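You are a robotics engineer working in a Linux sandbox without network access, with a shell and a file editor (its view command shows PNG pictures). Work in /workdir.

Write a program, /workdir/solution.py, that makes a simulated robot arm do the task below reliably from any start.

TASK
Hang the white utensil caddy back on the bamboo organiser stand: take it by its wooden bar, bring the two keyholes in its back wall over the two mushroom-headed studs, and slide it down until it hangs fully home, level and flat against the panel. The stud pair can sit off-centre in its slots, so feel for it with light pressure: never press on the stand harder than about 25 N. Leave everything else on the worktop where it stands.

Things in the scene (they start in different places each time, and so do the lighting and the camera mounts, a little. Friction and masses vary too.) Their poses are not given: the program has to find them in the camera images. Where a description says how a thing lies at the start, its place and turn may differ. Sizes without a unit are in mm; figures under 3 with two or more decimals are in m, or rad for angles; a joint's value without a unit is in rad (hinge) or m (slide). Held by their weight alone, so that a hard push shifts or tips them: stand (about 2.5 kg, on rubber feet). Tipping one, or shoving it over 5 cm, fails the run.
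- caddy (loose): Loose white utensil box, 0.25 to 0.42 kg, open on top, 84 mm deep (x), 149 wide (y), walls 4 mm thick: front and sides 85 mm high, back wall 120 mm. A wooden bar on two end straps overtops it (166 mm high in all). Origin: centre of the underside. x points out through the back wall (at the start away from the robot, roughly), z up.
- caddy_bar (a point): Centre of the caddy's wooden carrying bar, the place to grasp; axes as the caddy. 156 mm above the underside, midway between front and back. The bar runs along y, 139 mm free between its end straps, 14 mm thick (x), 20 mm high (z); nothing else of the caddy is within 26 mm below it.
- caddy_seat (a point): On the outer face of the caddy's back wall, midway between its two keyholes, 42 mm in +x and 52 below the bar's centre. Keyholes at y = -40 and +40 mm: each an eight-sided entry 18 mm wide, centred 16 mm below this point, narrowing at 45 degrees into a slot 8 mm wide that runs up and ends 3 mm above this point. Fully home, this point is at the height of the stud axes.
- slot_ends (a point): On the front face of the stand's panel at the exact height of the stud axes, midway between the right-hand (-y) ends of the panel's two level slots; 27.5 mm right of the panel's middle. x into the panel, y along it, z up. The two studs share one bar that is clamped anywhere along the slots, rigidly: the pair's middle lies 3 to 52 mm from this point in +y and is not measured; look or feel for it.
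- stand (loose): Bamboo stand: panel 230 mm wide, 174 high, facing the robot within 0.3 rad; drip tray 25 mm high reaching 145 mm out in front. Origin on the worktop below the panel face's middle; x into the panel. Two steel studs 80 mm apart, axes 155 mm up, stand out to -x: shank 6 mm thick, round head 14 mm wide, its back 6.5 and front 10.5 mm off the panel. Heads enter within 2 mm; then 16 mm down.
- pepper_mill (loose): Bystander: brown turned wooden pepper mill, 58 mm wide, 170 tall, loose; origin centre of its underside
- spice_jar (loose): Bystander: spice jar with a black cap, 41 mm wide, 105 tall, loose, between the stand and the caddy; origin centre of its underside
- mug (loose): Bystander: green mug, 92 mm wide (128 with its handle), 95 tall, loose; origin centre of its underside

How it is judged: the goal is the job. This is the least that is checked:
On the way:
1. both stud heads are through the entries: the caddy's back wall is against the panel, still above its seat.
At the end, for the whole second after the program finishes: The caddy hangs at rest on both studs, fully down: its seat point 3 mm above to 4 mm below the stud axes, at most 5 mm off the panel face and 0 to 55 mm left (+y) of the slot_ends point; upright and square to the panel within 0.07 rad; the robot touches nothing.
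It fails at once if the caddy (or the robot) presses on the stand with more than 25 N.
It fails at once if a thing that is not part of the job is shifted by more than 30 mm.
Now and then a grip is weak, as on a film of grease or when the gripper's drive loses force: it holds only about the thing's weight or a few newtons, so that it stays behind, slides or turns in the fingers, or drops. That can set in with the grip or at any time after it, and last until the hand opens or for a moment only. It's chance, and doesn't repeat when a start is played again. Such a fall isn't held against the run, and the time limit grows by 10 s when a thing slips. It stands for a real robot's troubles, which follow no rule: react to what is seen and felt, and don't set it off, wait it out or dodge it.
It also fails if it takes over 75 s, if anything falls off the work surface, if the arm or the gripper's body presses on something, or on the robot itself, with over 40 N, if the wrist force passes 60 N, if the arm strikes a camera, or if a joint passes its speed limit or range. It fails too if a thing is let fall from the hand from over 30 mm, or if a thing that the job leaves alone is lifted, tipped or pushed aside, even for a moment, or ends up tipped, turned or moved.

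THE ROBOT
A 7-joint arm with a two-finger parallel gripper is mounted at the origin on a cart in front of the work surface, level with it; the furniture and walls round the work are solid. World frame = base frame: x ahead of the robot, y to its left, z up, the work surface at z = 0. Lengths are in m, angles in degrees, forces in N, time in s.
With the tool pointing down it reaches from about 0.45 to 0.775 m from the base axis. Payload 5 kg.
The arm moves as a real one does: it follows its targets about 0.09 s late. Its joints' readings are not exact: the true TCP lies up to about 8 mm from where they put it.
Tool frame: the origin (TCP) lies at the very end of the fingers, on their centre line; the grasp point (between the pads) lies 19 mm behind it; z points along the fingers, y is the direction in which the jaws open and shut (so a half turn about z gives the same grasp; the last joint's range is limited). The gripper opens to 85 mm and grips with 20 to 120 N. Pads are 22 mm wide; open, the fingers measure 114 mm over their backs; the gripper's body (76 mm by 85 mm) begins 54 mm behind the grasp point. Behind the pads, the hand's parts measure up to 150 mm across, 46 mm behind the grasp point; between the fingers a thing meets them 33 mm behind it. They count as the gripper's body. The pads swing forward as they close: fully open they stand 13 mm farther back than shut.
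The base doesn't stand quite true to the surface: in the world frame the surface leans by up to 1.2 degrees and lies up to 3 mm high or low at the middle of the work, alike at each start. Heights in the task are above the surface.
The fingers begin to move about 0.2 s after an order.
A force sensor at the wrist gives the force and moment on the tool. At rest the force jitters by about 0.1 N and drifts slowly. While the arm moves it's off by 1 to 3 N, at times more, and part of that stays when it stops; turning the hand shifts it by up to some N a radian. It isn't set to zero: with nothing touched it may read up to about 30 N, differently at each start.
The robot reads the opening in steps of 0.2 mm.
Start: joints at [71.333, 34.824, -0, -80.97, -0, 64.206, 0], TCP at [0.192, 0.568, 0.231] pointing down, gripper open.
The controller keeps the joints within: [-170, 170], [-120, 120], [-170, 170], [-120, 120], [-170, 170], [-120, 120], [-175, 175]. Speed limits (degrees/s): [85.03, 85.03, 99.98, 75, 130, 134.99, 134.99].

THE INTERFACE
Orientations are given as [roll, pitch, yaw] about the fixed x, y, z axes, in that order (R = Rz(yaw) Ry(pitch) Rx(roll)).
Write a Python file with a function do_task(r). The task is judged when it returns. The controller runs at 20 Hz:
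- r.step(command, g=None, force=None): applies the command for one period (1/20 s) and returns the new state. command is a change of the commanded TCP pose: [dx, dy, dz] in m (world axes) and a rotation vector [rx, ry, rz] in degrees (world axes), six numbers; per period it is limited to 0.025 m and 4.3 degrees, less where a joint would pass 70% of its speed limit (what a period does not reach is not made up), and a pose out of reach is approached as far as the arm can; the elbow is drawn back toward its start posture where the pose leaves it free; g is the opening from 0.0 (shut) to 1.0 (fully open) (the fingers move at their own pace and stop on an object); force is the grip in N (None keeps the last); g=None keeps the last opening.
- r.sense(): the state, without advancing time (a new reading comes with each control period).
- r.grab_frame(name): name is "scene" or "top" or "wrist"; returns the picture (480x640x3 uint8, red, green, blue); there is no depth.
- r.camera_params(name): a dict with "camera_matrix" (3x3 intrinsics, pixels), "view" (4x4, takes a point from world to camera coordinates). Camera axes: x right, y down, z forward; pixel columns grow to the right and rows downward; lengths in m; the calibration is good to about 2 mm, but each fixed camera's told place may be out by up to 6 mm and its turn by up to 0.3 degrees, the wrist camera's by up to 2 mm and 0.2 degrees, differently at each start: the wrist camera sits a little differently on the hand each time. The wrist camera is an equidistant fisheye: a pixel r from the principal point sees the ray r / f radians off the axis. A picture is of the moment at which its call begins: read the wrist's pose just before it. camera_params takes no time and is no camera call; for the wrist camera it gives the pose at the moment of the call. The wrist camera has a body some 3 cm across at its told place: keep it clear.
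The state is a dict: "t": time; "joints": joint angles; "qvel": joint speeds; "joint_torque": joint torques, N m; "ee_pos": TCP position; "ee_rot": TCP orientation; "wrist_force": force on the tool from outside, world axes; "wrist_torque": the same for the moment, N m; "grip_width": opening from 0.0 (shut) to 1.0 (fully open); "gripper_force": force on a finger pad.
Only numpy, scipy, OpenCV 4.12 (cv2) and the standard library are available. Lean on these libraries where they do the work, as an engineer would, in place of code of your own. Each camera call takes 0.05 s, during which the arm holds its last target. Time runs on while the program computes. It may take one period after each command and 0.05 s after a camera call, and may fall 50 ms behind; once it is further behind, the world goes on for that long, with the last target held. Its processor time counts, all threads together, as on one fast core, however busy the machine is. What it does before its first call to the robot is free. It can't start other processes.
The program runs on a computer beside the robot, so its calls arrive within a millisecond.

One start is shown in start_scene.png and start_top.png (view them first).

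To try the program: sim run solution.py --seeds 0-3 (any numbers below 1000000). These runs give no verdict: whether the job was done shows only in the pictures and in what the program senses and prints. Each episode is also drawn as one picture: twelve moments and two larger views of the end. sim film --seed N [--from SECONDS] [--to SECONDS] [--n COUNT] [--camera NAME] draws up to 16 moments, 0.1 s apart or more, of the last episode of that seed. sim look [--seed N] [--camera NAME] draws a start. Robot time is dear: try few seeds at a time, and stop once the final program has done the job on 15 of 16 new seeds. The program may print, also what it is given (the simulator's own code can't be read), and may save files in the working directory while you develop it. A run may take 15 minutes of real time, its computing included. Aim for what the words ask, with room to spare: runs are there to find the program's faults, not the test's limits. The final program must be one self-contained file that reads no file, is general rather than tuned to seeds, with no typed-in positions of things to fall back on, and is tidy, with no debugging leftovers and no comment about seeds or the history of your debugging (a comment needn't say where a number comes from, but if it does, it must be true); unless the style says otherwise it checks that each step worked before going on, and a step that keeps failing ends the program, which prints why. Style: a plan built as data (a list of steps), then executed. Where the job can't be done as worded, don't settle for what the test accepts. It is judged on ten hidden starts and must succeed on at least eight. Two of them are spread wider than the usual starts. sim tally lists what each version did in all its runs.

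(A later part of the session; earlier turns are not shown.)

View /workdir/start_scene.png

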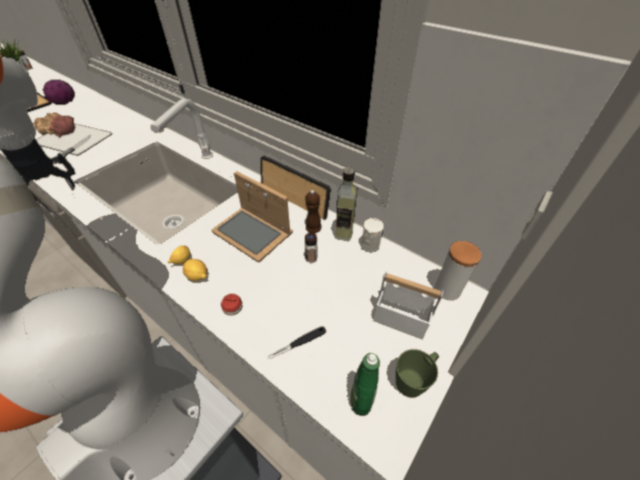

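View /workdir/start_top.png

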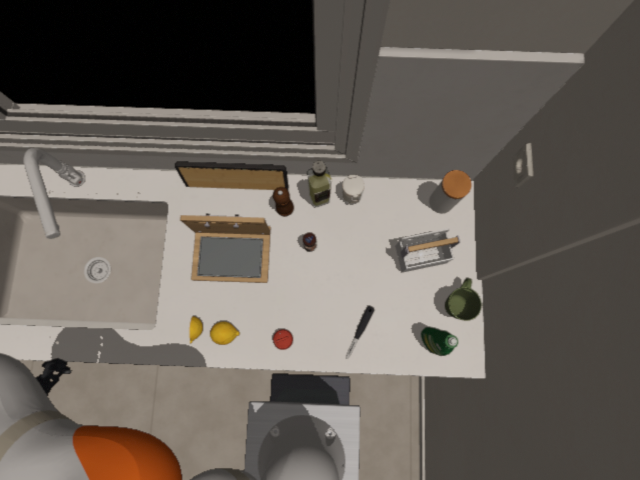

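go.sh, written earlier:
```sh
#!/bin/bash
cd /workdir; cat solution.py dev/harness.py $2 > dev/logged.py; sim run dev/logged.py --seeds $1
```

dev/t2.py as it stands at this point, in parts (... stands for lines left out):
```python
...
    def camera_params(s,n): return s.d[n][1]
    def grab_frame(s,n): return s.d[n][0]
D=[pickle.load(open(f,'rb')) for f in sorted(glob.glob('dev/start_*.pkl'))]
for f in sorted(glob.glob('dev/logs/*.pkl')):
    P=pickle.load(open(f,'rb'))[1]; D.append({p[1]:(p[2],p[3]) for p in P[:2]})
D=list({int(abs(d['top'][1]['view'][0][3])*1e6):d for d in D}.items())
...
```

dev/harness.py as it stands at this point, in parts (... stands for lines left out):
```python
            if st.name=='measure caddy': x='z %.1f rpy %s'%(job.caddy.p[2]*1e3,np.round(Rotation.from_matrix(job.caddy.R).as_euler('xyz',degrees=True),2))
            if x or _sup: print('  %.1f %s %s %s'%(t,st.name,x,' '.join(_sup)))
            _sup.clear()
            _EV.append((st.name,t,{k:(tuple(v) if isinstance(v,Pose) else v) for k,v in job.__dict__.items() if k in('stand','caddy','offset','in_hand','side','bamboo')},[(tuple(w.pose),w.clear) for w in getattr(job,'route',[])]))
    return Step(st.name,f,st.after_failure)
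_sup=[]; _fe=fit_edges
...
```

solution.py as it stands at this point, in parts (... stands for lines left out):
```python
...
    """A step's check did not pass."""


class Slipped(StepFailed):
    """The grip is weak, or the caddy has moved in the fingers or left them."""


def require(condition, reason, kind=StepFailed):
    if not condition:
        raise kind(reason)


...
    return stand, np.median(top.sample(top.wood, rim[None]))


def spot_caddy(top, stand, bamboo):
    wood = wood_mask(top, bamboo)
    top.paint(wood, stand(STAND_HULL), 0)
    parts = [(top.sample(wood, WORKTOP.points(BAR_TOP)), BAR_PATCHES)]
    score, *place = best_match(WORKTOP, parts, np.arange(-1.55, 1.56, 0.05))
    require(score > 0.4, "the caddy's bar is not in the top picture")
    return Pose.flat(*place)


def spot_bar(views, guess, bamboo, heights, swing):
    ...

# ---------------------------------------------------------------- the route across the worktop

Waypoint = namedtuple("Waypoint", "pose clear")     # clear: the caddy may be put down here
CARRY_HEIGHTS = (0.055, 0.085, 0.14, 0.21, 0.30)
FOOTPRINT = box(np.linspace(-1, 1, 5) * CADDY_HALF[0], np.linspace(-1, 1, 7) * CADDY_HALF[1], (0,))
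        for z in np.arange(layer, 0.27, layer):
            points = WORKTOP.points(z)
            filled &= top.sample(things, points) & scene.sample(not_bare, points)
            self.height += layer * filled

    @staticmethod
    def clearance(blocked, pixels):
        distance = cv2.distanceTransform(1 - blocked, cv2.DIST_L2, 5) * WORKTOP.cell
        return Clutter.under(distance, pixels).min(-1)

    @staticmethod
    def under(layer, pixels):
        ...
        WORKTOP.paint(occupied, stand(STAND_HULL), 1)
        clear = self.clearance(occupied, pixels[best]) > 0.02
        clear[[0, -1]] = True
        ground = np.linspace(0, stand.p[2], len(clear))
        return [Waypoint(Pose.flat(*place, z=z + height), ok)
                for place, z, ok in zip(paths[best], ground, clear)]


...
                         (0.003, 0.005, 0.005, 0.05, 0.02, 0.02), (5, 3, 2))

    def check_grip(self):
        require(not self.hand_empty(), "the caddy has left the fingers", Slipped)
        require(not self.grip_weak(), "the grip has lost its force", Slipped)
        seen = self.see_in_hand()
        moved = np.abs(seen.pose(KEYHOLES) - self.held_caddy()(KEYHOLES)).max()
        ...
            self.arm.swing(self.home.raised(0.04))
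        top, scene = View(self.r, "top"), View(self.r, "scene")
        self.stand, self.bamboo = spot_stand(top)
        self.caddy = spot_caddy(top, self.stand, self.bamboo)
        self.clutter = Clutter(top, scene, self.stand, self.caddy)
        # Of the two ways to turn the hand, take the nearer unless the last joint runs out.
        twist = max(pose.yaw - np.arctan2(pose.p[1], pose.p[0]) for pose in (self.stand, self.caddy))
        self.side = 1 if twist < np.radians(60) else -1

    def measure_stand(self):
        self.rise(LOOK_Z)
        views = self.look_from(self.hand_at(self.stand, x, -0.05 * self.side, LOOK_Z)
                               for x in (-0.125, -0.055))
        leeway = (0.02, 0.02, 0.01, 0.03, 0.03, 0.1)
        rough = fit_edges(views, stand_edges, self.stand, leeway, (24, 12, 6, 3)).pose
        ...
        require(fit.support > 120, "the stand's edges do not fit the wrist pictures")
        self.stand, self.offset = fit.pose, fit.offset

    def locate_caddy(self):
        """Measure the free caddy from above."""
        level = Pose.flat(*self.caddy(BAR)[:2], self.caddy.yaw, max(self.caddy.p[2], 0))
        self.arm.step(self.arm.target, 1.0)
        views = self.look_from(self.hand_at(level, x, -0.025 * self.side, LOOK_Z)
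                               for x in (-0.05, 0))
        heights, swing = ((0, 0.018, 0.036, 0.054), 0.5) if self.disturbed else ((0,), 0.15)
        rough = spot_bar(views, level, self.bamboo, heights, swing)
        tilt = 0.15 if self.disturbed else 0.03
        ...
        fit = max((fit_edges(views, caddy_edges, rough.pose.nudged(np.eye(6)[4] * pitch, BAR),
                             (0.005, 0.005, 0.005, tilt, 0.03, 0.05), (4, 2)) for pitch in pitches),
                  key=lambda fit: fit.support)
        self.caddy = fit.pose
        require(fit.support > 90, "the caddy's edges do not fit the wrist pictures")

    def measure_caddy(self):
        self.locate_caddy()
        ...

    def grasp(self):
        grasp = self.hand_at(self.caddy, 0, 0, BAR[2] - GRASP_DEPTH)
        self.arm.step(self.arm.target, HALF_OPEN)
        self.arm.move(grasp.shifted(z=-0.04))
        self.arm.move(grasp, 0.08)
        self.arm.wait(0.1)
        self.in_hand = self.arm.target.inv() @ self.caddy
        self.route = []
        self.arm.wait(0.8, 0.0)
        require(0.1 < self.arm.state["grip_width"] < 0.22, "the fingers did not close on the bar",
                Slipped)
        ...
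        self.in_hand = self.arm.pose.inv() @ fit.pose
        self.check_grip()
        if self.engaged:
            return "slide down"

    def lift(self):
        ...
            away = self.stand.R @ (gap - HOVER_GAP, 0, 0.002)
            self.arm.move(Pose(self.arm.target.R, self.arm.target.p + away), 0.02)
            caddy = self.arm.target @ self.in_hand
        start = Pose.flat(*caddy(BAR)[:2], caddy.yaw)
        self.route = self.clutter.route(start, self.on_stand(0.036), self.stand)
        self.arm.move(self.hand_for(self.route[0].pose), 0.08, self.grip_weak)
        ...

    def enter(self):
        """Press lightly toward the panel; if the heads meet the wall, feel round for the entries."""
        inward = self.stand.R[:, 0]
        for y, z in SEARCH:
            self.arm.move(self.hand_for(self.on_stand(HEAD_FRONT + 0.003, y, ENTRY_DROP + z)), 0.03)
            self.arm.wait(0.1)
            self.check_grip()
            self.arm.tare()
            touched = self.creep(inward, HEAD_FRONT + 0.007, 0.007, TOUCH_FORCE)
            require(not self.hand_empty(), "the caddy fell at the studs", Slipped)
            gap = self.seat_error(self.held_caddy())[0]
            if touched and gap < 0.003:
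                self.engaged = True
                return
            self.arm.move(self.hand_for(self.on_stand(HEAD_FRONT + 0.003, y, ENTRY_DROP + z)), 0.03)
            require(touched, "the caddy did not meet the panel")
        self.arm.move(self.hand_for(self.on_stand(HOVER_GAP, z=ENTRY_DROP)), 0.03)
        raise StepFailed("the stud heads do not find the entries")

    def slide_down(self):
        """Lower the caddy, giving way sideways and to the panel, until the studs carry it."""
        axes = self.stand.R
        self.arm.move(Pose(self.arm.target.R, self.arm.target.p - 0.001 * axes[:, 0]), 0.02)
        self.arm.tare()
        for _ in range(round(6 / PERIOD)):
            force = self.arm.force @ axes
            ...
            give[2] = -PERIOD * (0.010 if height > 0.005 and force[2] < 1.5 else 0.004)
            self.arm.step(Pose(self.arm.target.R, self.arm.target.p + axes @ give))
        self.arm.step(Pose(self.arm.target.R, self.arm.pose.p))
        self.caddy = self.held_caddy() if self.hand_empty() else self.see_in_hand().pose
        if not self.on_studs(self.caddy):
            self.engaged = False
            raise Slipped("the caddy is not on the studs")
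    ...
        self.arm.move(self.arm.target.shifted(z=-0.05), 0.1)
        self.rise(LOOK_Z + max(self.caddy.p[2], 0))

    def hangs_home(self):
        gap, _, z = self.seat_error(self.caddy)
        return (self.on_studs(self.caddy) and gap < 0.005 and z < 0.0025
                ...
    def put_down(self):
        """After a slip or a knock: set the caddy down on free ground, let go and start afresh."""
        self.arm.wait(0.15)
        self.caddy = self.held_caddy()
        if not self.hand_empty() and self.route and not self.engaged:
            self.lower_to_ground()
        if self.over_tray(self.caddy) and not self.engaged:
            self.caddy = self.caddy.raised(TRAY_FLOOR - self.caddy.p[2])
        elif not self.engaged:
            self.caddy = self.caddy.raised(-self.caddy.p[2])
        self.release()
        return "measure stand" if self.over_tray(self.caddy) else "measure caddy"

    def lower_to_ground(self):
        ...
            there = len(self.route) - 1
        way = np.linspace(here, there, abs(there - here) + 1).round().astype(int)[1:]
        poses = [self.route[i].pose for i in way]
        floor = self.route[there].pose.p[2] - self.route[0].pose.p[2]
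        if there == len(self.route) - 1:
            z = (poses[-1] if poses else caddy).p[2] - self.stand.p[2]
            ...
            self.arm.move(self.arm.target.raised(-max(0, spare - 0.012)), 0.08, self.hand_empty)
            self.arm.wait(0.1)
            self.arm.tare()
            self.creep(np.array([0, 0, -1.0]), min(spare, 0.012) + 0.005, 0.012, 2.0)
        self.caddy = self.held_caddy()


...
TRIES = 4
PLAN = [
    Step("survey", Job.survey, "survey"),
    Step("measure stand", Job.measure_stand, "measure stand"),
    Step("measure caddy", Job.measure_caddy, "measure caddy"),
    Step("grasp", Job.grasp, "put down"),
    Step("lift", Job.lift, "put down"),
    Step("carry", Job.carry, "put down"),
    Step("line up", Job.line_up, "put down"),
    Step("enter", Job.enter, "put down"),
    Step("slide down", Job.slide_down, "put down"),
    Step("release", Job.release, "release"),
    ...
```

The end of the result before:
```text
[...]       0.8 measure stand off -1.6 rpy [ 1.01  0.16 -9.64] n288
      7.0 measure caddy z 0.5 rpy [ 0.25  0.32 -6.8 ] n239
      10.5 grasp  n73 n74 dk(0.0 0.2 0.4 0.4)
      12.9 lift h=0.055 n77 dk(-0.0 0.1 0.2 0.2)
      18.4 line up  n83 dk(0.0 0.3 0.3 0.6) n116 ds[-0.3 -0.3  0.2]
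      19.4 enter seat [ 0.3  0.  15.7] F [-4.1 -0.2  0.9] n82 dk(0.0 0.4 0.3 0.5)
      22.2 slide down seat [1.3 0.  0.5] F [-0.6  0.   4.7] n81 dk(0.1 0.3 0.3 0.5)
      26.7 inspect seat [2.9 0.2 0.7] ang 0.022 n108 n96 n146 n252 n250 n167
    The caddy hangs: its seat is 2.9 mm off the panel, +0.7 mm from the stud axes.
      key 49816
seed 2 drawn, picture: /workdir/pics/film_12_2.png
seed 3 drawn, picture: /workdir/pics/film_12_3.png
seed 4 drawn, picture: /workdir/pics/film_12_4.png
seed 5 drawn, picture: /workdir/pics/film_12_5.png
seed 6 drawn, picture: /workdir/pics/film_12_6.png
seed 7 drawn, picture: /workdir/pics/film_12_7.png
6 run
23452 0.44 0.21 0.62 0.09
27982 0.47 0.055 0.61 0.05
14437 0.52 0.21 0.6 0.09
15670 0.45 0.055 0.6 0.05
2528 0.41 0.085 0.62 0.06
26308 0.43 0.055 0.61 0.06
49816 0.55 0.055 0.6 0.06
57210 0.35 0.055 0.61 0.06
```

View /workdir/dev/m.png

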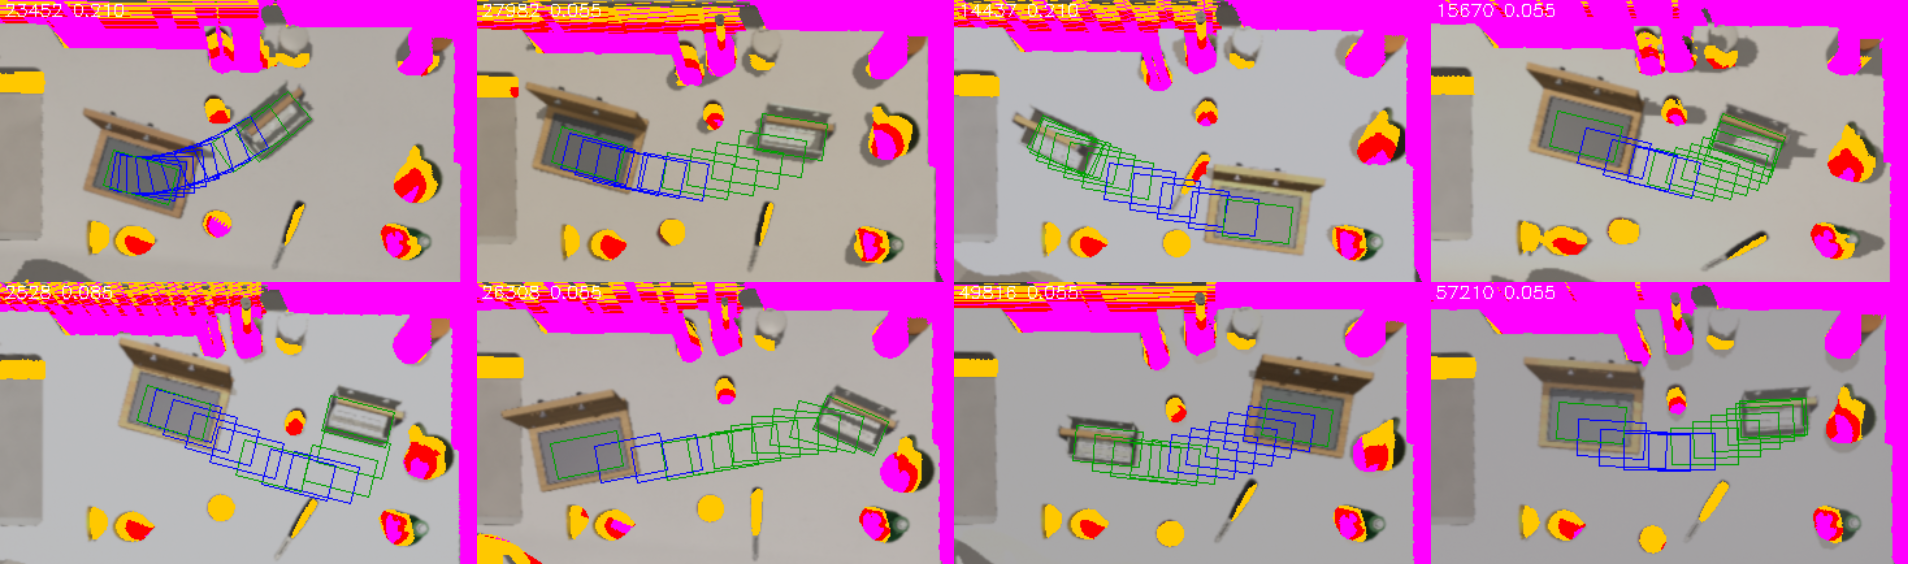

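```bash
cd /workdir; python3 - <<'E'
import pickle,numpy as np
L,P,EV=pickle.load(open('dev/logs/27982.pkl','rb'))
R,p=[e for e in EV if e[0]=='enter'][0][2]['stand']
rows=[(n,s) for n,s,c in L if n in('enter','slide down','release')]
f0=rows[12][1]['wrist_force']
for n,s in rows[8:-20:1]:
    F=(s['wrist_force']-f0)@R
    if np.abs(F).max()>.5: print(n,round(s['t'],2),np.round((s['ee_pos']-p)@R*1e3,2),np.round(F,1),round(s['gripper_force']))
import glob
for f in glob.glob('dev/logs/*.pkl'):
    L,P,EV=pickle.load(open(f,'rb')); g=[s['gripper_force'] for n,s,c in L if n in('lift','carry','line up','enter')]; print(min(g),max(g),np.abs([s['joints'] for n,s,c in L]).max(0).round())
E
python3 - <<'E'
s=open('/workdir/solution.py').read()
def rep(a,b):
    global s
    assert s.count(a)==1,a
    s=s.replace(a,b)
rep('''            self.height += layer * filled
''','''            self.height += layer * filled
        # A thing too narrow all over to be a jar or a bottle is lying flat.
        _, labels = cv2.connectedComponents(self.ground)
        wide = labels[cv2.distanceTransform(self.ground, cv2.DIST_L2, 5) * WORKTOP.cell > 0.018]
        flat = ~np.isin(labels, wide)
        self.height[flat] = np.minimum(self.height[flat], 0.03)
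''')
rep('''Waypoint = namedtuple("Waypoint", "pose clear")     # clear: the caddy may be put down here''',
'''Waypoint = namedtuple("Waypoint", "pose ground clear")      # clear: it may be put down here''')
rep('''        ground = np.linspace(0, stand.p[2], len(clear))
        return [Waypoint(Pose.flat(*place, z=z + height), ok)
''','''        ground = np.linspace(start.p[2], stand.p[2], len(clear))
        return [Waypoint(Pose.flat(*place, z=z + height), z, ok)
''')
rep('''    require(score > 0.4, "the caddy's bar is not in the top picture")
    return Pose.flat(*place)
''','''    return Pose.flat(*place) if score > 0.4 else None
''')
rep('''def spot_caddy(top, stand, bamboo):
''','''def spot_caddy(top, stand, bamboo):
    """Rough pose of the caddy, or None if it does not stand on the open worktop."""
''')
rep('''        self.caddy = spot_caddy(top, self.stand, self.bamboo)
''','''        caddy = spot_caddy(top, self.stand, self.bamboo)
        require(caddy or self.disturbed, "the caddy's bar is not in the top picture")
        self.caddy = caddy or self.stand.shifted(TRAY_MIDDLE)
''')
a=s.index("    def locate_caddy(self):"); b=s.index("        views = self.look_from(self.hand_at(level")
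s=s[:a]+'''    def locate_caddy(self):
        """Measure the free caddy from above; at the stand it may be hanging, so keep higher."""
        base = STUD_Z - SEAT[2] if self.over_tray(self.caddy) else 0
        level = Pose.flat(*self.caddy(BAR)[:2], self.caddy.yaw, base)
        self.arm.step(self.arm.target, 1.0)
        self.rise(LOOK_Z + base)
'''+s[b:]
rep('''        self.caddy = fit.pose
        require(fit.support > 90, "the caddy's edges do not fit the wrist pictures")
''','''        require(fit.support > 110, "the caddy's edges do not fit the wrist pictures")
        self.caddy = fit.pose
''')
rep('''        self.rise(LOOK_Z)
        views = self.look_from(self.hand_at(self.stand, x, -0.05 * self.side, LOOK_Z)
''','''        z = LOOK_Z + (STUD_Z - SEAT[2] if self.disturbed else 0)       # above a hanging caddy
        self.rise(z)
        views = self.look_from(self.hand_at(self.stand, x, -0.05 * self.side, z)
''')
rep('''        self.arm.step(self.arm.target, HALF_OPEN)
        self.arm.move(grasp.shifted(z=-0.04))
        self.arm.move(grasp, 0.08)
        self.arm.wait(0.1)
        self.in_hand = self.arm.target.inv() @ self.caddy
        self.route = []
''','''        self.in_hand, self.route = grasp.inv() @ self.caddy, []
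        self.arm.step(self.arm.target, HALF_OPEN)
        self.arm.move(grasp.shifted(z=-0.04))
        self.arm.move(grasp, 0.08)
        self.arm.wait(0.1)
''')
rep("start = Pose.flat(*caddy(BAR)[:2], caddy.yaw)","start = Pose.flat(*caddy(BAR)[:2], caddy.yaw, caddy(CADDY_BASE)[:, 2].min())")
a=s.index("        inward = self.stand.R[:, 0]"); b=s.index("        self.arm.move(self.hand_for(self.on_stand(HOVER_GAP, z=ENTRY_DROP)), 0.03)")
s=s[:a]+'''        inward = self.stand.R[:, 0]
        for y, z in SEARCH:
            ready = self.hand_for(self.on_stand(HEAD_FRONT + 0.003, y, ENTRY_DROP + z))
            self.arm.move(ready, 0.03)
            self.arm.wait(0.1)
            self.check_grip()
            self.arm.tare()
            touched = (self.creep(inward, HEAD_FRONT + 0.001, 0.007, TOUCH_FORCE)
                       or self.creep(inward, 0.005, 0.004, TOUCH_FORCE))
            require(not self.hand_empty(), "the caddy fell at the studs")
            if self.seat_error(self.see_in_hand().pose)[0] < 0.003:
                self.engaged = True
                self.arm.move(Pose(ready.R, self.arm.target.p - 0.001 * touched * inward), 0.02)
                return
            self.arm.move(ready, 0.03)
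'''+s[b:]
rep('''        self.arm.move(Pose(self.arm.target.R, self.arm.target.p - 0.001 * axes[:, 0]), 0.02)
''','')
a=s.index("        self.caddy = self.held_caddy() if self.hand_empty()"); b=s.index("    def hangs_home")
s=s[:a]+'''        require(not self.hand_empty(), "the caddy left the fingers on the studs")
        self.caddy = self.see_in_hand().pose
        require(self.seat_error(self.caddy)[2] < 0.004, "the caddy sticks above its seat")

    def release(self):
        self.arm.wait(0.6, HALF_OPEN)
        require(self.arm.state["grip_width"] > 0.3, "the fingers did not open")
        self.disturbed = True
        self.arm.move(self.arm.target.shifted(z=-0.06), 0.1)

'''+s[b:]
a=s.index("        self.caddy = self.held_caddy()\n        if not self.hand_empty() and self.route"); b=s.index("        self.release()\n        return")
s=s[:a]+'''        if not self.hand_empty() and self.route and not self.engaged:
            self.lower_to_ground()
        self.caddy = self.held_caddy()
'''+s[b:]
rep("floor = self.route[there].pose.p[2] - self.route[0].pose.p[2]","floor = self.route[there].ground")
rep("0.012, 2.0)\n        self.caddy = self.held_caddy()\n","0.012, 2.0)\n")
rep('Step("measure caddy", Job.measure_caddy, "measure caddy")','Step("measure caddy", Job.measure_caddy, "survey")')
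rep('Step("measure stand", Job.measure_stand, "measure stand")','Step("measure stand", Job.measure_stand, "survey")')
# one exception type is enough
rep('''class Slipped(StepFailed):
    """The grip is weak, or the caddy has moved in the fingers or left them."""


''','')
rep("def require(condition, reason, kind=StepFailed):\n    if not condition:\n        raise kind(reason)","def require(condition, reason):\n    if not condition:\n        raise StepFailed(reason)")
s=s.replace(",\n                Slipped)",")").replace(", Slipped)",")")
open('/workdir/solution.py','w').write(s)
E
sed -i 's/\[(tuple(w.pose),w.clear)/[(tuple(w.pose),w.clear)/' dev/harness.py; OMP_NUM_THREADS=1 python3 dev/t2.py
cat > dev/inj.py <<'E'

# ======== fault injection (dev only): the case is picked by the start
_n=Counter(); _mode=[None]; _open=[0]
def _case():
    if _mode[0] is None:
        _mode[0]=CASES[int(abs(_PICS[0][3]['view'][0][3])*1e6)]; print('  CASE',_mode[0])
    return _mode[0]
_weak=[False]
def INJECT(r,name,c,g,force):
    kind,at,k=_case(); _n[name]+=1
    if name==at and _n[name]==k:
        print('  inject at',r.sense()['t'])
        if kind=='weak': _weak[0]=True
        if kind=='drop': _open[0]=8
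        if kind=='slide': _open[0]=2
    if g is not None and g>.3: _weak[0]=False; _open[0]=0
    if _open[0]:
        _open[0]-=1; g=(.19 if kind=='drop' else .17) if _open[0] else 0.0
    return c,g,force
_gw=Job.grip_weak
Job.grip_weak=lambda j:_weak[0] or _gw(j)
E
cat dev/inj.py > dev/i1.py; echo "CASES={23452:('drop','carry',25),27982:('drop','carry',30),15670:('weak','carry',25),26308:('drop','enter',20),2528:('weak','line up',12),14437:('drop','slide down',8)}" >> dev/i1.py; dev/go.sh 0-5 dev/i1.py
```

```text
enter 21.77 [-41.68   9.12 205.87] [-0.6  0.1  0.4] 79
enter 21.82 [-41.4    9.12 205.86] [-1.   0.3  0.6] 79
enter 21.87 [-41.19   9.11 205.84] [-4.6 -0.1  1.3] 79
enter 21.92 [-41.12   9.14 205.79] [-5.4  0.3  1.4] 79
slide down 21.97 [-41.32   9.17 205.7 ] [-2.4  0.6  0. ] 79
slide down 22.02 [-41.44   9.11 205.68] [-0.7  0.3 -0.1] 79
slide down 22.47 [-42.24   9.08 205.43] [0.1 0.  0.5] 79
slide down 23.07 [-42.25   9.05 199.49] [0.1 0.5 0.1] 79
slide down 23.22 [-42.25   9.07 197.99] [0.6 0.5 0.3] 79
slide down 23.27 [-42.25   9.08 197.5 ] [0.1 0.6 0.2] 79
slide down 23.97 [-42.26   9.06 192.72] [0.4 0.6 0.4] 79
slide down 24.57 [-42.25   9.06 190.34] [-0.2  0.   1.7] 79
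slide down 24.62 [-42.22   9.09 190.21] [-0.4  0.1  3.2] 79
slide down 24.67 [-42.2    9.12 190.08] [-0.7 -0.   5.1] 80
slide down 24.72 [-42.19   9.14 189.99] [-1.1 -0.1  6.7] 80
release 24.82 [-42.21   9.13 190.11] [-0.7 -0.1  4.2] 79
release 24.87 [-42.21   9.12 190.12] [-0.6 -0.1  4.1] 79
release 24.92 [-42.21   9.13 190.12] [-0.6 -0.1  4.1] 79
release 24.97 [-42.21   9.13 190.12] [-0.5 -0.2  4.1] 79
release 25.02 [-42.2    9.12 190.08] [0.4 0.1 2.7] 0
release 25.07 [-42.21   9.12 190.07] [0.2 0.  2.8] 0
release 25.12 [-42.2    9.12 190.08] [0.1 0.1 2.9] 0
release 25.17 [-42.21   9.13 190.08] [0.1 0.1 3. ] 0
release 25.22 [-42.2    9.12 190.07] [0.2 0.3 2.8] 0
release 25.27 [-42.2    9.12 190.08] [0.3 0.1 2.9] 0
release 25.32 [-42.2    9.12 190.08] [0.3 0.3 2.9] 0
release 25.37 [-42.2    9.12 190.08] [0.1 0.1 2.8] 0
release 25.42 [-42.22   9.11 190.15] [-0.1  0.2  2.3] 0
release 25.47 [-42.25   9.09 190.79] [ 0.1 -0.1  2.2] 0
release 25.52 [-42.26   9.08 192.21] [0.  0.2 1.3] 0
release 25.57 [-42.25   9.08 194.31] [0.2 0.3 2.1] 0
77.88717269897461 78.17033529281616 [ 71.  45.   4. 104.   3.  73. 111.]
78.77161145210266 78.95010709762573 [ 71.  43.   6.  99.   3.  72. 103.]
79.71208691596985 80.35209774971008 [ 71.  45.  13. 116.   4.  82. 117.]
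77.88485884666443 78.5019600391388 [ 71.  47.   4. 105.   3.  72. 106.]
78.41621518135071 78.68468999862671 [ 71.  45.   3. 102.   2.  70. 120.]
78.60970258712769 79.16899681091309 [ 71.  42.   5. 106.   3.  79. 141.]
77.90579795837402 78.18364977836609 [ 71.  47.   8. 102.   6.  69. 103.]
78.02197694778442 78.3416497707367 [ 71.  42.   5. 104.   3.  71.  92.]
23452 0.44 0.21 0.67 0.14
27982 0.47 0.055 0.66 0.06
14437 0.52 0.21 0.64 0.09
15670 0.45 0.055 0.63 0.06
2528 0.41 0.055 0.62 0.06
26308 0.43 0.055 0.62 0.06
49816 0.55 0.055 0.63 0.06
57210 0.35 0.055 0.62 0.06
seed 0: ran (49.58 s, 3.12 s of it while the program computed)
  peaks (forces smoothed over 0.04 s; joint_speed as a share of its limit): {'wrist_N': 3.8, 'joint_speed': 0.53}
  printed:
      0.0 survey stand [ 0.57  0.2  -0.28] caddy [ 0.61 -0.08  0.7 ] side 1 
      CASE ('drop', 'carry', 25)
      0.7 measure stand off 20.9 rpy [  0.53   0.32 -16.87] n267
      4.3 measure caddy z -2.3 rpy [ 0.57 -0.23 39.82] n229
      7.2 grasp  n76 n76 dk(0.0 -0.1 0.1 0.3)
      9.7 lift h=0.207 n81 dk(-0.1 -0.1 0.0 0.2)
      inject at 15.0417
    15.3 s, carry: the grip gave way while carrying
      17.4 measure caddy z 207.8 rpy [-1.000e-02  0.000e+00  2.598e+01] n25 n28 n29 n31 n32 n31
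    19.8 s, measure caddy: the caddy's edges do not fit the wrist pictures
      19.8 survey stand [ 0.57  0.2  -0.28] caddy [ 0.5   0.22 -0.28] side 1 
      24.9 measure stand off 21.2 rpy [  0.58   0.27 -16.85] n282
      28.4 measure caddy z 0.0 rpy [  0.     0.   -16.04] 
    30.2 s, measure caddy: the caddy's bar is not under the hand
      30.2 survey stand [ 0.57  0.2  -0.28] caddy [ 0.5   0.22 -0.28] side 1 
      33.9 measure stand off 21.1 rpy [  0.58   0.28 -16.85] n283
      37.5 measure caddy z 0.0 rpy [  0.     0.   -16.04] 
    39.2 s, measure caddy: the caddy's bar is not under the hand
      39.2 survey stand [ 0.57  0.2  -0.28] caddy [ 0.5   0.22 -0.28] side 1 
      42.9 measure stand off 21.1 rpy [  0.59   0.27 -16.85] n282
      46.5 measure caddy z 0.0 rpy [  0.     0.   -16.04] 
    48.3 s, measure caddy: the caddy's bar is not under the hand
    Giving up: the step 'measure caddy' has failed 4 times.
      key 23452
seed 1: ran (36.0 s, 1.15 s of it while the program computed)
  peaks (forces smoothed over 0.04 s; joint_speed as a share of its limit): {'wrist_N': 4.38, 'joint_speed': 0.48}
  printed:
      0.0 survey stand [ 0.62  0.27 -0.28] caddy [ 0.58 -0.18 -0.15] side 1 
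      CASE ('drop', 'carry', 30)
      0.7 measure stand off 9.2 rpy [  0.49   0.26 -15.26] n273
      4.2 measure caddy z -4.3 rpy [ 1.    0.38 -8.9 ] n240
      7.7 grasp  n79 n79 dk(-0.0 -0.1 0.3 0.1)
      10.1 lift h=0.049 n80 dk(-0.0 -0.1 0.3 0.1)
      inject at 12.9333
    13.2 s, carry: the grip gave way while carrying
      15.3 measure caddy z -3.0 rpy [  0.84   0.45 -11.57] n68 n109 n154 n240 n237 n153
      17.1 grasp  n75 n81 dk(-0.0 0.1 0.4 0.2)
      19.5 lift h=0.051 n78 dk(-0.0 0.1 0.5 0.3)
      24.3 line up  n75 dk(0.1 0.3 0.7 0.6) n115 ds[0.  0.3 0.1]
      25.2 enter seat [ 0.8 -0.1 15.7] F [ 0.  -0.4 -0.1] n76 dk(0.1 0.2 0.6 0.6) n77 dk(-0.2 0.6 0.1 0.4)
      28.7 slide down seat [ 1.  -0.  -0.2] F [-1.2 -0.5  6.7] n77 dk(0.2 0.6 0.2 0.6)
      32.9 inspect seat [ 2.8 -0.3  0.3] ang 0.021 n115 n93 n149 n259 n261 n184
    The caddy hangs: its seat is 2.8 mm off the panel, +0.3 mm from the stud axes.
      key 27982
seed 2: ran (40.63 s, 1.27 s of it while the program computed)
  peaks (forces smoothed over 0.04 s; joint_speed as a share of its limit): {'wrist_N': 7.3, 'joint_speed': 0.56}
  printed:
      0.0 survey stand [ 0.66  0.17 -0.24] caddy [ 0.57 -0.18 -0.35] side 1 
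      CASE ('weak', 'carry', 25)
      0.7 measure stand off 7.5 rpy [  0.56   0.07 -14.43] n259
      4.7 measure caddy z -5.0 rpy [  0.84   0.46 -19.36] n233
      7.7 grasp  n70 n71 dk(-0.0 0.1 -0.1 0.0)
      10.1 lift h=0.049 n70 dk(-0.0 0.1 -0.1 0.0)
      inject at 12.6583
    12.7 s, carry: the grip gave way while carrying
      12.7 put down  n71 dk(-0.0 0.1 -0.1 0.0)
      16.7 measure caddy z -4.0 rpy [  0.93   0.45 -18.8 ] n74 n122 n147 n198 n227 n172
      18.6 grasp  n73 n73 dk(-0.0 -0.1 0.2 -0.0)
      21.0 lift h=0.050 n73 dk(0.0 -0.1 0.2 -0.0)
      25.2 line up  n84 dk(0.1 0.3 0.2 0.3) n115 ds[-0.2  0.4  0.1]
      26.1 enter seat [ 0.8 -0.1 15.7] F [0.2 0.  0.4] n86 dk(0.0 0.2 0.1 0.2) n81 dk(-0.2 0.3 -0.2 -0.1)
      29.6 slide down seat [ 1.  -0.  -0.1] F [-1.1 -0.4  5.3] n81 dk(0.2 0.3 0.1 0.2)
      33.8 inspect seat [5.4 0.1 6.3] ang 0.163 n83 n107 n104 n105 n109 n116
    35.6 s, inspect: the caddy does not hang fully home
      35.6 measure stand off 7.7 rpy [  0.67   0.08 -14.39] n206
      37.5 measure caddy z 50.2 rpy [  0.56  -1.06 -14.45] n92 n128 n167 n253 n251 n189
    The caddy hangs: its seat is 2.6 mm off the panel, +0.4 mm from the stud axes.
      key 15670
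seed 3: ran (42.59 s, 1.14 s of it while the program computed)
  peaks (forces smoothed over 0.04 s; joint_speed as a share of its limit): {'wrist_N': 4.91, 'joint_speed': 0.51}
  printed:
      0.0 survey stand [0.58 0.31 0.2 ] caddy [ 0.57 -0.31 -0.4 ] side 1 
      CASE ('drop', 'enter', 20)
      0.8 measure stand off -3.0 rpy [ 0.47  0.13 10.76] n284
      4.3 measure caddy z -6.1 rpy [  0.68   0.6  -24.03] n216
      8.4 grasp  n68 n67 dk(0.1 0.2 0.8 1.0)
      10.9 lift h=0.048 n80 dk(-0.0 0.1 0.6 0.6)
      17.7 line up  n78 dk(-0.0 0.4 0.4 0.9) n117 ds[-0.1  0.1  0.1]
      inject at 19.5917
      18.6 enter seat [ 8.1 -0.  16. ] F [-0.1  0.2  2.6] n82 dk(-0.0 0.2 0.7 0.9)
    20.3 s, enter: the caddy fell at the studs
      22.0 measure stand off -3.0 rpy [ 0.46  0.13 10.77] n272
      23.8 measure caddy z 25.2 rpy [ 0.12 -3.74 13.31] n112 n118 n238 n268 n167 n146
      25.6 grasp  n81 n81 dk(-0.0 0.0 0.4 0.4)
      28.2 lift h=0.079 n80 dk(-0.1 0.3 0.1 0.3)
      31.2 line up  n77 dk(-0.1 0.3 0.1 0.4) n116 ds[ 0.1 -0.   0.3]
      32.1 enter seat [ 0.8 -0.1 15.7] F [-0.1  0.  -0.1] n82 dk(-0.1 0.1 0.3 0.3) n77 dk(-0.3 0.1 0.0 0.2)
      35.6 slide down seat [ 1.  -0.   1.1] F [-0.9 -0.   4.8] n77 dk(0.1 0.1 0.3 0.3)
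      39.5 inspect seat [ 2.7 -0.2  0.9] ang 0.024 n114 n98 n156 n245 n242 n176
    The caddy hangs: its seat is 2.7 mm off the panel, +0.9 mm from the stud axes.
      key 26308
seed 4: ran (41.98 s, 1.18 s of it while the program computed)
  peaks (forces smoothed over 0.04 s; joint_speed as a share of its limit): {'wrist_N': 12.46, 'joint_speed': 0.54}
  printed:
      0.0 survey stand [ 0.67  0.13 -0.28] caddy [ 0.58 -0.28 -0.25] side 1 
      CASE ('weak', 'line up', 12)
      0.7 measure stand off 2.3 rpy [  0.73   0.38 -14.55] n261
      5.0 measure caddy z -7.3 rpy [  0.87   0.32 -14.11] n222
      8.2 grasp  n75 n76 dk(0.0 0.1 -0.5 -0.3)
      10.7 lift h=0.046 n74 dk(-0.0 0.1 -0.4 -0.3)
      inject at 17.4917
    17.8 s, line up: the grip has lost its force
      17.8 put down  n81 dk(0.1 0.3 -0.3 0.0)
      21.8 measure stand off 2.4 rpy [  0.78   0.39 -14.53] n265
      23.9 measure caddy z 18.6 rpy [  0.47   0.35 -14.57] n118 n136 n145 n184 n247 n185
      25.8 grasp  n68 n83 dk(-0.0 0.4 0.1 0.1)
      28.4 lift h=0.073 n85 dk(-0.0 0.5 0.0 0.1)
      30.5 line up  n85 dk(-0.0 0.4 -0.0 -0.0) n107 ds[ 0.2 -0.1  0.3]
      31.4 enter seat [ 0.7 -0.1 15.6] F [ 0.1  0.2 -0. ] n82 dk(-0.0 0.4 -0.0 -0.0) n82 dk(-0.2 0.3 -0.2 -0.2)
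      35.0 slide down seat [ 1. -0.  1.] F [-0.9  0.1  4.6] n80 dk(0.1 0.3 0.1 0.0)
      38.8 inspect seat [ 2.6 -0.1  1. ] ang 0.024 n114 n108 n150 n244 n245 n170
    The caddy hangs: its seat is 2.6 mm off the panel, +1.0 mm from the stud axes.
      key 2528
seed 5: ran (34.58 s, 0.93 s of it while the program computed)
  peaks (forces smoothed over 0.04 s; joint_speed as a share of its limit): {'wrist_N': 11.39, 'joint_speed': 0.34}
  printed:
      0.0 survey stand [ 0.47 -0.16 -0.12] caddy [ 0.56  0.29 -0.45] side 1 
      CASE ('drop', 'slide down', 8)
      0.7 measure stand off 23.8 rpy [ 1.05  0.07 -7.78] n280
      6.3 measure caddy z 0.3 rpy [  0.46   0.45 -24.75] n219
      10.2 grasp  n68 n75 dk(0.0 0.3 0.3 -0.1)
      12.5 lift h=0.209 n72 dk(-0.1 0.3 -0.0 -0.4)
      21.0 line up  n76 dk(-0.1 0.7 0.3 0.2) n99 ds[-0.7 -0.6  0. ]
      23.6 enter seat [ 1.4  0.1 15.7] F [0.1 0.4 0. ] n74 dk(-0.1 0.7 0.2 0.2) n72 dk(-0.4 0.7 -0.1 -0.1)
      inject at 27.3083
      27.0 slide down seat [ 1.7  0.  10.8] F [-3.7  0.2 15.8] n51 dk(0.9 0.7 -6.2 -6.2)
    28.0 s, slide down: the caddy sticks above its seat
      29.7 measure stand off 22.9 rpy [ 1.07 -0.   -7.78] n178
      31.5 measure caddy z 45.5 rpy [ 0.94 -1.08 -7.82] n113 n94 n144 n264 n264 n177
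    The caddy hangs: its seat is 3.0 mm off the panel, +0.2 mm from the stud axes.
      key 14437
seed 0 drawn, picture: /workdir/pics/film_18_0.png
seed 1 drawn, picture: /workdir/pics/film_18_1.png
seed 2 drawn, picture: /workdir/pics/film_18_2.png
seed 3 drawn, picture: /workdir/pics/film_18_3.png
seed 4 drawn, picture: /workdir/pics/film_18_4.png
seed 5 drawn, picture: /workdir/pics/film_18_5.png
6 run
```

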